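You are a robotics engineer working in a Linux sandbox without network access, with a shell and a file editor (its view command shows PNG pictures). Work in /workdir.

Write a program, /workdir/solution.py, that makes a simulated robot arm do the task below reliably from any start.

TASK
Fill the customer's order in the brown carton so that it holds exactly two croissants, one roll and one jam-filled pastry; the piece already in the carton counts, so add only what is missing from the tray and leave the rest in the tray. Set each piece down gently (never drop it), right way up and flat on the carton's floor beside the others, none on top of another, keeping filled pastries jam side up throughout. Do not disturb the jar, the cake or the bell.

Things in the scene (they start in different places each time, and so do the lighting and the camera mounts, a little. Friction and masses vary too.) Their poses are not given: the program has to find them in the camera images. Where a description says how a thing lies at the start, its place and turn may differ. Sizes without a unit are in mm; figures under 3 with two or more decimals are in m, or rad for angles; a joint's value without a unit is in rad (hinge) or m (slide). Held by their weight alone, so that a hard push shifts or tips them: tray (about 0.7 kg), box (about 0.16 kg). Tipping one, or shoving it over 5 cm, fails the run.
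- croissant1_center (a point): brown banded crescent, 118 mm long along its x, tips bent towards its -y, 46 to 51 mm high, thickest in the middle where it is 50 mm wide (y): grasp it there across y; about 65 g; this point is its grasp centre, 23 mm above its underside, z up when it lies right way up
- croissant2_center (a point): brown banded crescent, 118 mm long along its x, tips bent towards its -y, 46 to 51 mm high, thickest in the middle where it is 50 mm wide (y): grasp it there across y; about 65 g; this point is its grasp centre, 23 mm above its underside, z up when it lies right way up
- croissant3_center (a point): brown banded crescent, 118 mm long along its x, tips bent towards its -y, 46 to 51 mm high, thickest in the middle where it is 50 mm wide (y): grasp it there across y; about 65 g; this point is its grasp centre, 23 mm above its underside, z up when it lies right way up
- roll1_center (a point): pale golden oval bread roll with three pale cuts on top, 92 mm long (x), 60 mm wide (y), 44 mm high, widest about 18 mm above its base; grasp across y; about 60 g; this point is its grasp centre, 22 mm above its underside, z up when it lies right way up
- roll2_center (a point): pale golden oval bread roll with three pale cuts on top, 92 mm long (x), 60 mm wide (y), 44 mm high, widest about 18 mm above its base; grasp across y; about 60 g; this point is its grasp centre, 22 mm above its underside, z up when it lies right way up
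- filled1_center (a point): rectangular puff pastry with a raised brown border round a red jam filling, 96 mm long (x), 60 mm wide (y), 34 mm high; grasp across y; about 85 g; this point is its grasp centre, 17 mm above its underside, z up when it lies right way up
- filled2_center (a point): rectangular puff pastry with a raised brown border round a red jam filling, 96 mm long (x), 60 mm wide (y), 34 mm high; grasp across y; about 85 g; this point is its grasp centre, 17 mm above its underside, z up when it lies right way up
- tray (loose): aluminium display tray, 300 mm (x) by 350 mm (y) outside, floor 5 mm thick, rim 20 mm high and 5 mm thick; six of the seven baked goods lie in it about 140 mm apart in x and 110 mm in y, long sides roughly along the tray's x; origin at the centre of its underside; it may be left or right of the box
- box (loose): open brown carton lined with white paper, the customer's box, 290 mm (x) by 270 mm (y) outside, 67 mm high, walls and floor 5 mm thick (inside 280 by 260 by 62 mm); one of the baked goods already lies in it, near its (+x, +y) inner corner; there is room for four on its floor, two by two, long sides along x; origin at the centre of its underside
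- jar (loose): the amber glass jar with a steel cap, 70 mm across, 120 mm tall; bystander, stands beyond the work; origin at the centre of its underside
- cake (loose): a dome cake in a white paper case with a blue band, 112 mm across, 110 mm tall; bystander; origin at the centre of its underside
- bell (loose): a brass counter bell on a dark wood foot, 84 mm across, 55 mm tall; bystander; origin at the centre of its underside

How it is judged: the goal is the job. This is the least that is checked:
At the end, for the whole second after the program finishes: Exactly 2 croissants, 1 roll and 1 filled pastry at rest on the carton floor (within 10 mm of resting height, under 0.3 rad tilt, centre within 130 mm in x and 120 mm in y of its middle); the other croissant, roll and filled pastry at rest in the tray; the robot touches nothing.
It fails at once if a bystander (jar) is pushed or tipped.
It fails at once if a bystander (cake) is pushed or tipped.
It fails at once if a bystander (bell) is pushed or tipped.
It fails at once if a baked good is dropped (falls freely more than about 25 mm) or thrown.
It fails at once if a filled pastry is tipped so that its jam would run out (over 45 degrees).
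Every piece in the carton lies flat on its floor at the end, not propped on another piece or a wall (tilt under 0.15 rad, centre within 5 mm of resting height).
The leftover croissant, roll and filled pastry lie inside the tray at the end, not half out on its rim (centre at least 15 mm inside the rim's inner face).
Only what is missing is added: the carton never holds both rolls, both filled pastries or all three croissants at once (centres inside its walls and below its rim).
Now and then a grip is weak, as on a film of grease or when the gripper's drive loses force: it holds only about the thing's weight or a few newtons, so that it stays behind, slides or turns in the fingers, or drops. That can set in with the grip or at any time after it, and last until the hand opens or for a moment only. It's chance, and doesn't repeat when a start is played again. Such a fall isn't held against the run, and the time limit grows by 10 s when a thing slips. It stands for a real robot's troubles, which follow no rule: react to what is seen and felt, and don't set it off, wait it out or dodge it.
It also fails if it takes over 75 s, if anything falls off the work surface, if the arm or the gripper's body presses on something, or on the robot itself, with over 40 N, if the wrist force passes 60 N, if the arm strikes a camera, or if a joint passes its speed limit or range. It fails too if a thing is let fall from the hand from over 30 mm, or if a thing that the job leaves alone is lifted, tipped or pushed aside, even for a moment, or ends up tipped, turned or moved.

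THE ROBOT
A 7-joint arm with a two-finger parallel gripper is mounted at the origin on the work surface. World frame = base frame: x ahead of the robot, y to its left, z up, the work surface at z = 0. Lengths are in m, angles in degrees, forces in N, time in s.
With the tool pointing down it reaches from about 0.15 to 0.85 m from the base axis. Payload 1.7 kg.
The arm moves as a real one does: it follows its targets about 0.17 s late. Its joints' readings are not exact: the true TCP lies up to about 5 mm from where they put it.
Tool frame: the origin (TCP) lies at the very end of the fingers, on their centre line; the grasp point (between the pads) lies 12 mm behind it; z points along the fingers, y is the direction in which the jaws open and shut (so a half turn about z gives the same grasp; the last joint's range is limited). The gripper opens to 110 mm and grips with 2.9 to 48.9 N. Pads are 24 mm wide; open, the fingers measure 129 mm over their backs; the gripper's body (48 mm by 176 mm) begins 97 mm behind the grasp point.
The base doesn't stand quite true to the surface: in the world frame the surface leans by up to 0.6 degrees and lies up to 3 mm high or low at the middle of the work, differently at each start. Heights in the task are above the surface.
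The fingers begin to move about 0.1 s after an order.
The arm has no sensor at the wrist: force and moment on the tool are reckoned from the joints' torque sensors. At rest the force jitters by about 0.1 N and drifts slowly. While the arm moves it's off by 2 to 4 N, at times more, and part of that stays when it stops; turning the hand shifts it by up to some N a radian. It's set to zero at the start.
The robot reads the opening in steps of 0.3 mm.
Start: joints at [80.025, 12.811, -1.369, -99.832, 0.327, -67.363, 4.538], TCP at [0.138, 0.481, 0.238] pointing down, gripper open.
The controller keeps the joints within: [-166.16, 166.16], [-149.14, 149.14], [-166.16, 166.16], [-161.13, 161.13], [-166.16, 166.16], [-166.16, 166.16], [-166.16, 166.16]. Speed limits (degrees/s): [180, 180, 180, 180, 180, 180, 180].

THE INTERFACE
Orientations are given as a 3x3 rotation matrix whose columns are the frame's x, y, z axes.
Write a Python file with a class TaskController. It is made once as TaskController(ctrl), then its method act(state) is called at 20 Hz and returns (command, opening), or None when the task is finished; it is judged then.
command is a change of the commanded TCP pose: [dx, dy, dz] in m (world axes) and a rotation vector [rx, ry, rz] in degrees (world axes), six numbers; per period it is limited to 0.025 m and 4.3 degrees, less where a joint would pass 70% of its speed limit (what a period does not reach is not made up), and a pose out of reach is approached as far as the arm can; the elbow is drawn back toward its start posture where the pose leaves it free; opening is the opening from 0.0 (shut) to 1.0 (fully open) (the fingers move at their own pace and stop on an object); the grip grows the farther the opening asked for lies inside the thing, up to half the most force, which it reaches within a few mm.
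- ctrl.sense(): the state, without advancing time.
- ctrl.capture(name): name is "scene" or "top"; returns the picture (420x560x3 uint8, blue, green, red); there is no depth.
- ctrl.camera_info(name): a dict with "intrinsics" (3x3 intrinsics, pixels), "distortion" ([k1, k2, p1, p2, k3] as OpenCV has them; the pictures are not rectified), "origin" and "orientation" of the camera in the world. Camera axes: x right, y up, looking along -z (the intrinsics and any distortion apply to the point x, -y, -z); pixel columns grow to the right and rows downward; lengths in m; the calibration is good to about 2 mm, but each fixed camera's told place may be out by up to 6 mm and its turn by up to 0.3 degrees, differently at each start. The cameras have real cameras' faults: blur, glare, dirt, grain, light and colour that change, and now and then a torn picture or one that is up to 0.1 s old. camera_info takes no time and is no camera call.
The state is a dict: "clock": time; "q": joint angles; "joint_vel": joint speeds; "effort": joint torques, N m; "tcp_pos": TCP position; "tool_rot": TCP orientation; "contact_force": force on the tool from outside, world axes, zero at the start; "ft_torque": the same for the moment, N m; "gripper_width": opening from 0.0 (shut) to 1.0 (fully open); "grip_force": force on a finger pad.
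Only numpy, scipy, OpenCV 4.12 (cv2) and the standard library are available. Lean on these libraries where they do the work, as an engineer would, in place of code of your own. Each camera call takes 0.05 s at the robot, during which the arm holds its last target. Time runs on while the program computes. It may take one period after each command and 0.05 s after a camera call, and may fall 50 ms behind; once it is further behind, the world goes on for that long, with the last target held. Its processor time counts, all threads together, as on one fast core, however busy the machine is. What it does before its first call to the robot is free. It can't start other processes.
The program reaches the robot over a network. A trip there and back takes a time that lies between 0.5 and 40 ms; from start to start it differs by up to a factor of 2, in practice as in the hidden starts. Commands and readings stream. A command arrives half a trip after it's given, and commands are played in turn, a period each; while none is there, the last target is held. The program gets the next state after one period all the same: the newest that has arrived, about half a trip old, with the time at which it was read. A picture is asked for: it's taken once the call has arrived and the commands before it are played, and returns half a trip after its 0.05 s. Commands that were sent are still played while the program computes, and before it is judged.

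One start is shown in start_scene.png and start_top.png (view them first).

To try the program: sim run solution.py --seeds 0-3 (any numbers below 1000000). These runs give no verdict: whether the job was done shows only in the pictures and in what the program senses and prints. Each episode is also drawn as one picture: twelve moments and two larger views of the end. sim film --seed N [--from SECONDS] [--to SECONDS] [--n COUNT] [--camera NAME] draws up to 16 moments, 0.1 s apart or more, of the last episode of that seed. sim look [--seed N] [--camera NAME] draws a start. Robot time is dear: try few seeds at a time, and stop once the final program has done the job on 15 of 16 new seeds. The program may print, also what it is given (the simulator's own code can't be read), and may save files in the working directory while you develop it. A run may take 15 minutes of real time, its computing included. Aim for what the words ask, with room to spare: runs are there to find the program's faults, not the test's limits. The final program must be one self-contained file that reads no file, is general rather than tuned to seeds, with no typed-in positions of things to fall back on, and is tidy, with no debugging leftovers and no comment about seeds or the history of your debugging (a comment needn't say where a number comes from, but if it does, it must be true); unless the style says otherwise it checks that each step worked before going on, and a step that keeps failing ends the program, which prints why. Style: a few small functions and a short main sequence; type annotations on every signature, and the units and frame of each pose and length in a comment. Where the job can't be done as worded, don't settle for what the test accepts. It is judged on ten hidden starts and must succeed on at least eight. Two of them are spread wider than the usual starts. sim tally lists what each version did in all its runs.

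View /workdir/start_scene.png

View /workdir/start_top.png

```bash
cd /workdir; ls -la; sim --help; sim run --help; sim look --help; nproc; python3 -V
```

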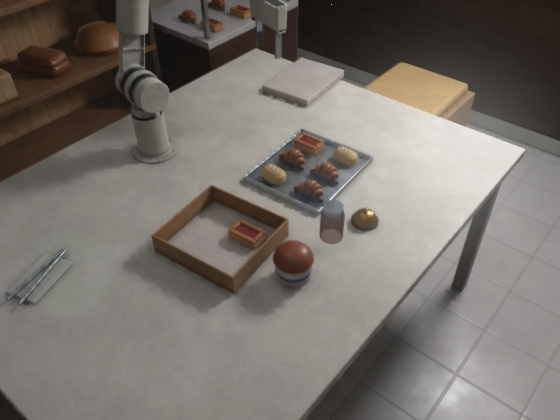

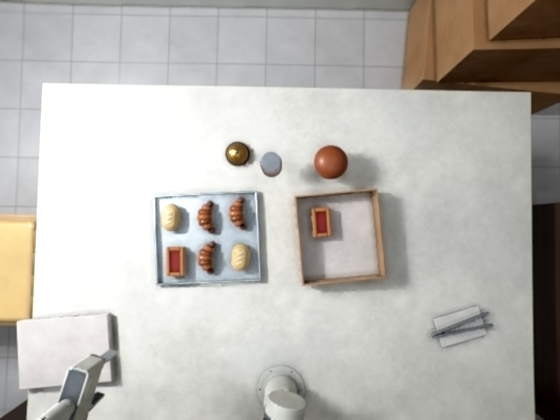

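```text
total 512
drwxr-xr-x  3 agent agent   4096 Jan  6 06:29 .
drwxr-xr-x 23 root  root    4096 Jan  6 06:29 ..
drwxr-xr-x  2 agent agent   4096 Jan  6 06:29 pics
-rw-r--r--  1 agent agent 285976 Jan  1  1970 start_scene.png
-rw-r--r--  1 agent agent 225188 Jan  1  1970 start_top.png
usage: sim [-h] {run,look,film,tally} ...

positional arguments:
  {run,look,film,tally}

options:
  -h, --help            show this help message and exit
usage: sim run [-h] [--seeds SEEDS] [--film] program

positional arguments:
  program

options:
  -h, --help     show this help message and exit
  --seeds SEEDS
  --film
usage: sim look [-h] [--seed SEED] [--camera CAMERA]

options:
  -h, --help       show this help message and exit
  --seed SEED
  --camera CAMERA
4
Python 3.13.15
```

```bash
cd /workdir; mkdir -p data; cat > grab.py <<'E'
import numpy as np, cv2, pickle, os, time
class TaskController:
    def __init__(s, ctrl):
        s.c=ctrl
    def act(s, st):
        d={'st':st}
        for n in ('top','scene'):
            d[n]=[s.c.capture(n) for _ in range(5)]
            d[n+'_info']=s.c.camera_info(n)
        k=len(os.listdir('data'))
        pickle.dump(d,open(f'data/g{k:02d}.pkl','wb'))
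        if k==0: print(st,d['top_info'],d['scene_info'])
        print(k, d['top_info']['origin'], d['scene_info']['origin'])
        return None
E
time sim run grab.py --seeds 0-3; ls data pics; sim tally
```

```text
seed 0: ran (2.19 s)
  peaks (forces smoothed over 0.04 s; joint_speed as a share of its limit): {'wrist_N': 0.02, 'joint_speed': 0.0}
  printed:
    3 [ 0.53237062 -0.01490184  1.30963621] [ 1.3569487  -0.9475456   1.14817565]
seed 1: ran (2.13 s)
  peaks (forces smoothed over 0.04 s; joint_speed as a share of its limit): {'wrist_N': 0.02, 'joint_speed': 0.0}
  printed:
    2 [0.52564197 0.00368856 1.32864128] [ 1.36872324 -0.96194664  1.10661936]
seed 2: ran (2.05 s)
  peaks (forces smoothed over 0.04 s; joint_speed as a share of its limit): {'wrist_N': 0.02, 'joint_speed': 0.0}
  printed:
    {'clock': 0.0, 'q': array([ 80.025388  ,  12.85060548,  -1.36644068, -99.86568652,
             0.33212179, -67.36573672,   4.53791188]), 'joint_vel': array([ 0.0226138 ,  0.01991512,  0.01957395, -0.03995691,  0.03938736,
            0.04552605, -0.02153869]), 'effort': array([ 6.34588678e-03, -1.88021897e+01, -7.71572726e-01,  1.04049394e+01,
           -4.62329560e-01,  1.73143616e-02, -4.11595581e-03]), 'tcp_pos': array([0.13750211, 0.48038306, 0.23789376]), 'tool_rot': array([[ 2.75183892e-01,  9.61391558e-01, -3.12952121e-04],
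           [ 9.61390642e-01, -2.75184063e-01, -1.32844488e-03],
           [-1.36327513e-03,  6.46973926e-05, -9.99999069e-01]]), 'contact_force': array([0., 0., 0.]), 'ft_torque': array([ 0.00106165,  0.00553867, -0.00301657]), 'grip_force': 0.0, 'gripper_width': 1.001141924959217} {'intrinsics': array([[384.58,   0.  , 279.5 ],
           [  0.  , 384.58, 209.5 ],
           [  0.  ,   0.  ,   1.  ]]), 'distortion': array([-0.05,  0.06,  0.  ,  0.  ,  0.  ]), 'origin': array([0.52372237, 0.01066665, 1.33274789]), 'orientation': array([[ 0.01457632,  0.99741196, -0.07040538],
           [-0.99975892,  0.01569453,  0.01535541],
           [ 0.01642065,  0.07016458,  0.99740027]])} {'intrinsics': array([[539.58333333,   0.        , 279.5       ],
           [  0.        , 539.58333333, 209.5       ],
           [  0.        ,   0.        ,   1.        ]]), 'distortion': array([0., 0., 0., 0., 0.]), 'origin': array([ 1.37405573, -0.94285013,  1.13089593]), 'orientation': array([[ 0.78276882, -0.41012703,  0.46804785],
           [ 0.62218865,  0.53078105, -0.57545874],
           [-0.01241975,  0.74166522,  0.67065524]])}
    0 [0.52372237 0.01066665 1.33274789] [ 1.37405573 -0.94285013  1.13089593]
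seed 3: ran (2.14 s)
  peaks (forces smoothed over 0.04 s; joint_speed as a share of its limit): {'wrist_N': 0.01, 'joint_speed': 0.0}
  printed:
    1 [ 5.25868802e-01 -7.19269987e-04  1.33122499e+00] [ 1.3639692  -0.95370334  1.1404361 ]
4 run
data:
g00.pkl
g01.pkl
g02.pkl
g03.pkl

pics:
version 1, grab.py: 4 runs, on seeds 0-3; peak wrist force 0 N, highest fall 0 mm, largest shift of a thing to be left alone 0 mm
The program as it stands hasn't run.

real	0m5.596s
user	0m0.024s
sys	0m0.004s
```

```bash
cd /workdir; sim look --seed 4 --camera top; sim look --seed 5; ls pics; cat > view.py <<'E'
import pickle,cv2,numpy as np,sys
rows=[]
for k in range(4):
    d=pickle.load(open(f'data/g{k:02d}.pkl','rb'))
    rows.append(np.hstack([cv2.resize(d['top'][0][110:330,120:440],None,fx=2.5,fy=2.5,interpolation=cv2.INTER_CUBIC),cv2.resize(d['scene'][0][100:320,110:430],None,fx=2.5,fy=2.5,interpolation=cv2.INTER_CUBIC)]))
cv2.imwrite('v0.png',np.vstack(rows[:2]));cv2.imwrite('v1.png',np.vstack(rows[2:]))
E
python3 view.py
```

View /workdir/v0.png

View /workdir/v1.png

```text
picture: /workdir/pics/look_1.png
picture: /workdir/pics/look_2.png
look_1.png
look_2.png
```

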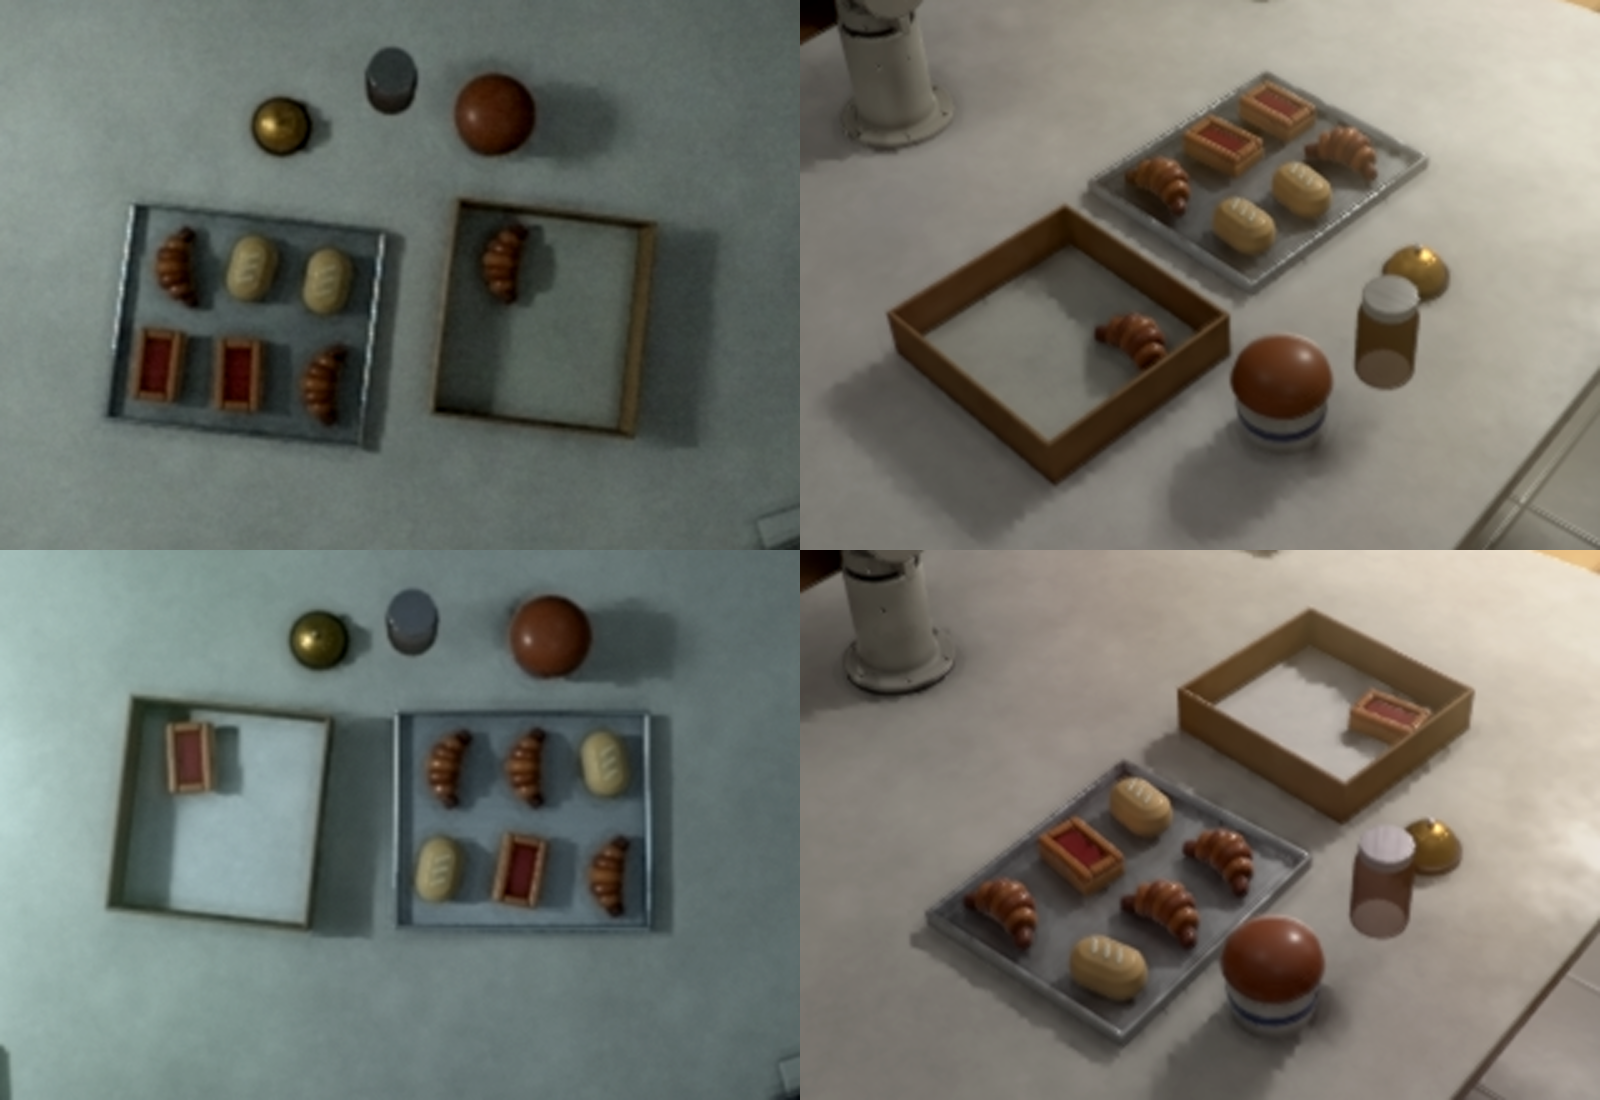

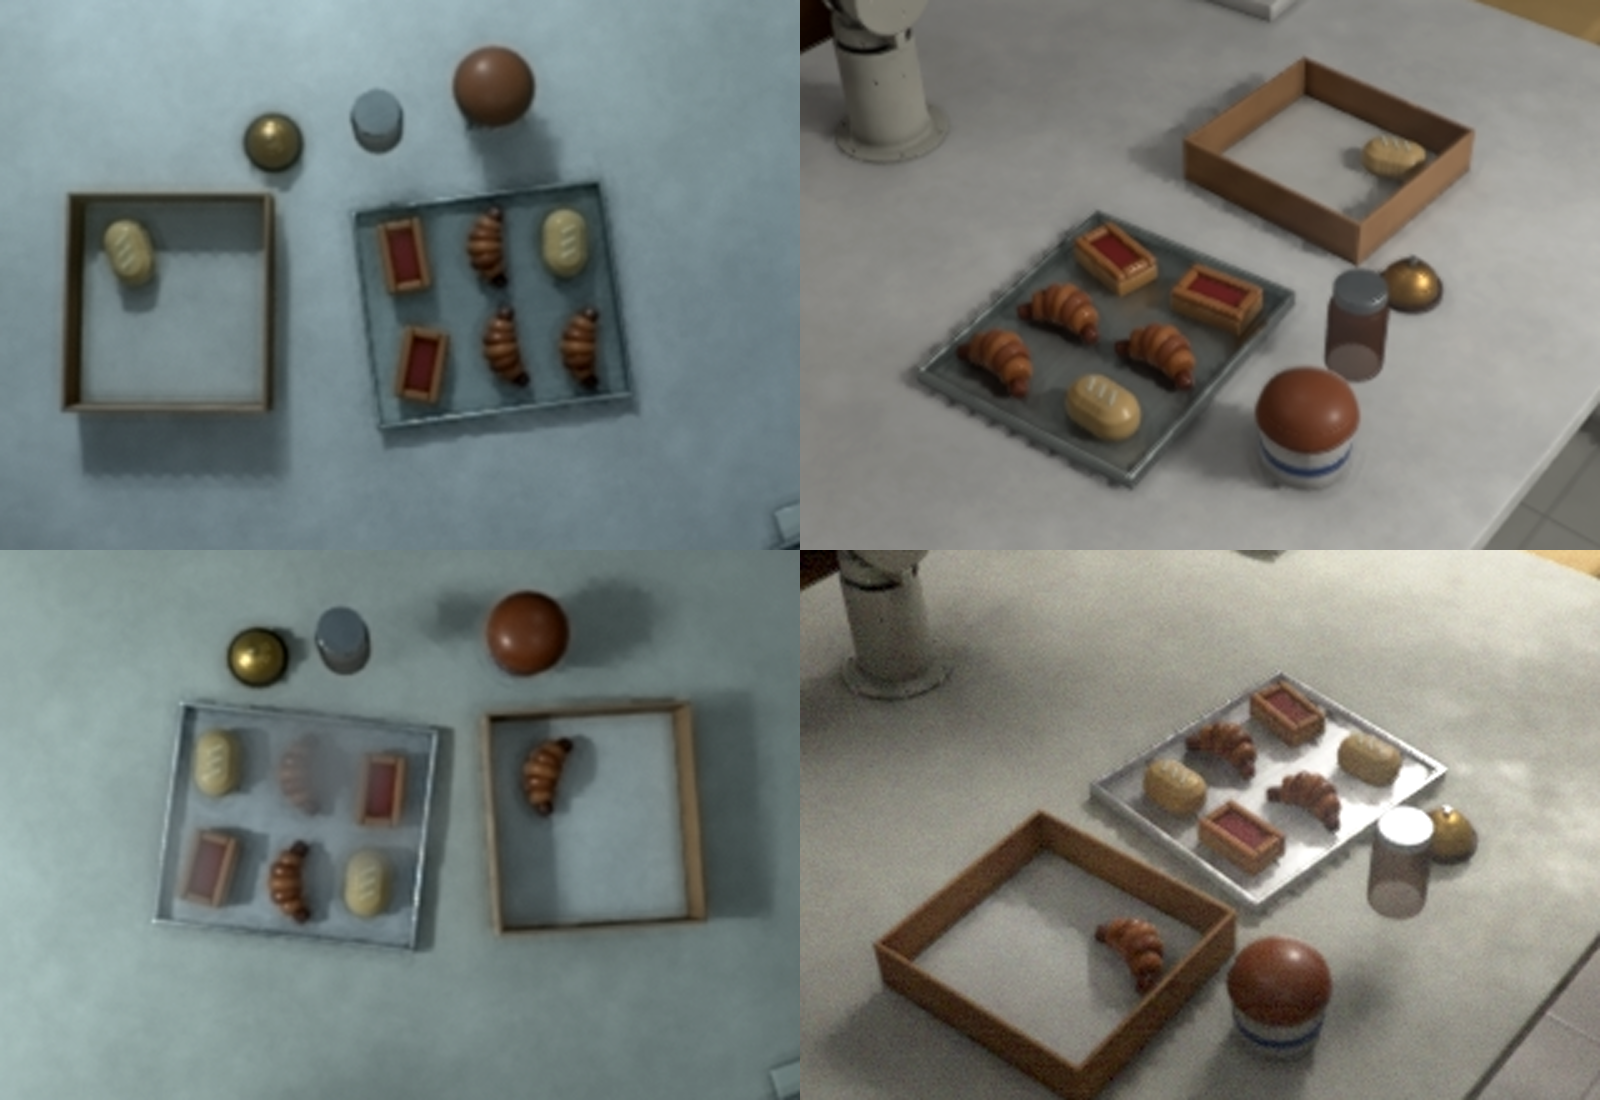

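```bash
cd /workdir; sed -i 's/range(5)/range(3)/; /if k==0/d; s/k=len(os.listdir(.data.))/k=int(time.time()*1000)%10**7/; s/g{k:02d}/h{k:07d}/' grab.py; sim run grab.py --seeds 4-19 | grep -A0 -E "^seed|^ +[0-9]"; cat > view.py <<'E'
import pickle,cv2,numpy as np,sys,glob
fs=sorted(glob.glob('data/*.pkl'))[4:]
for n,sl in (('top',np.s_[100:330,110:450]),('scene',np.s_[100:330,100:440])):
    t=[cv2.resize(pickle.load(open(f,'rb'))[n][0][sl],None,fx=1.4,fy=1.4,interpolation=cv2.INTER_CUBIC) for f in fs]
    cv2.imwrite(f'v_{n}.png',np.vstack([np.hstack(t[i:i+4]) for i in range(0,16,4)]))
E
python3 view.py
```

View /workdir/v_top.png

View /workdir/v_scene.png

```text
seed 4: ran (1.74 s)
--
    7021290 [ 0.52353032 -0.00778998  1.33496704] [ 1.37953449 -0.92333344  1.13765884]
seed 5: ran (1.8 s)
--
    7021516 [0.52483542 0.00347153 1.31835264] [ 1.36328532 -0.96307355  1.12750962]
seed 6: ran (1.72 s)
--
    7021834 [ 0.5611872  -0.0134957   1.32426624] [ 1.36654291 -0.94892413  1.13879251]
seed 7: ran (1.72 s)
--
    7021941 [ 0.50528579 -0.01712532  1.31294802] [ 1.34578725 -0.96734053  1.10892429]
seed 8: ran (1.74 s)
--
    7025123 [0.55119887 0.01252571 1.32388277] [ 1.39391041 -0.9410001   1.10932053]
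seed 9: ran (1.79 s)
--
    7025278 [0.53396457 0.00702426 1.3325044 ] [ 1.37183176 -0.93010426  1.12105195]
seed 10: ran (1.79 s)
--
    7026248 [ 0.56055144 -0.01183647  1.34017507] [ 1.36759194 -0.94052646  1.12781823]
seed 11: ran (1.79 s)
--
    7025865 [ 5.16404955e-01 -7.96632921e-04  1.33561674e+00] [ 1.34705969 -0.92099098  1.13916248]
seed 12: ran (1.77 s)
--
    7029022 [0.5255416  0.01590903 1.32200069] [ 1.35568352 -0.92983727  1.15730018]
seed 13: ran (1.76 s)
--
    7029019 [ 0.55668536 -0.00354525  1.33517567] [ 1.38751792 -0.94312824  1.13334983]
seed 14: ran (1.77 s)
--
    7029509 [0.5396763  0.00748847 1.32520714] [ 1.37028558 -0.94715159  1.13714601]
seed 15: ran (1.78 s)
--
    7030414 [ 0.51967392 -0.00329599  1.33074261] [ 1.3566994  -0.97439961  1.11384823]
seed 16: ran (1.82 s)
--
    7032985 [ 0.52758601 -0.01425971  1.33314976] [ 1.38276849 -0.93986929  1.12871884]
seed 17: ran (1.76 s)
--
    7032963 [0.54973052 0.00431381 1.31928859] [ 1.3671651  -0.96524783  1.13124197]
seed 18: ran (1.77 s)
--
    7033359 [ 0.52421311 -0.01657756  1.33260668] [ 1.35982725 -0.93949721  1.12349257]
seed 19: ran (1.73 s)
--
    7034146 [ 0.54068028 -0.01146021  1.32675805] [ 1.37910069 -0.95289128  1.12621692]
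```

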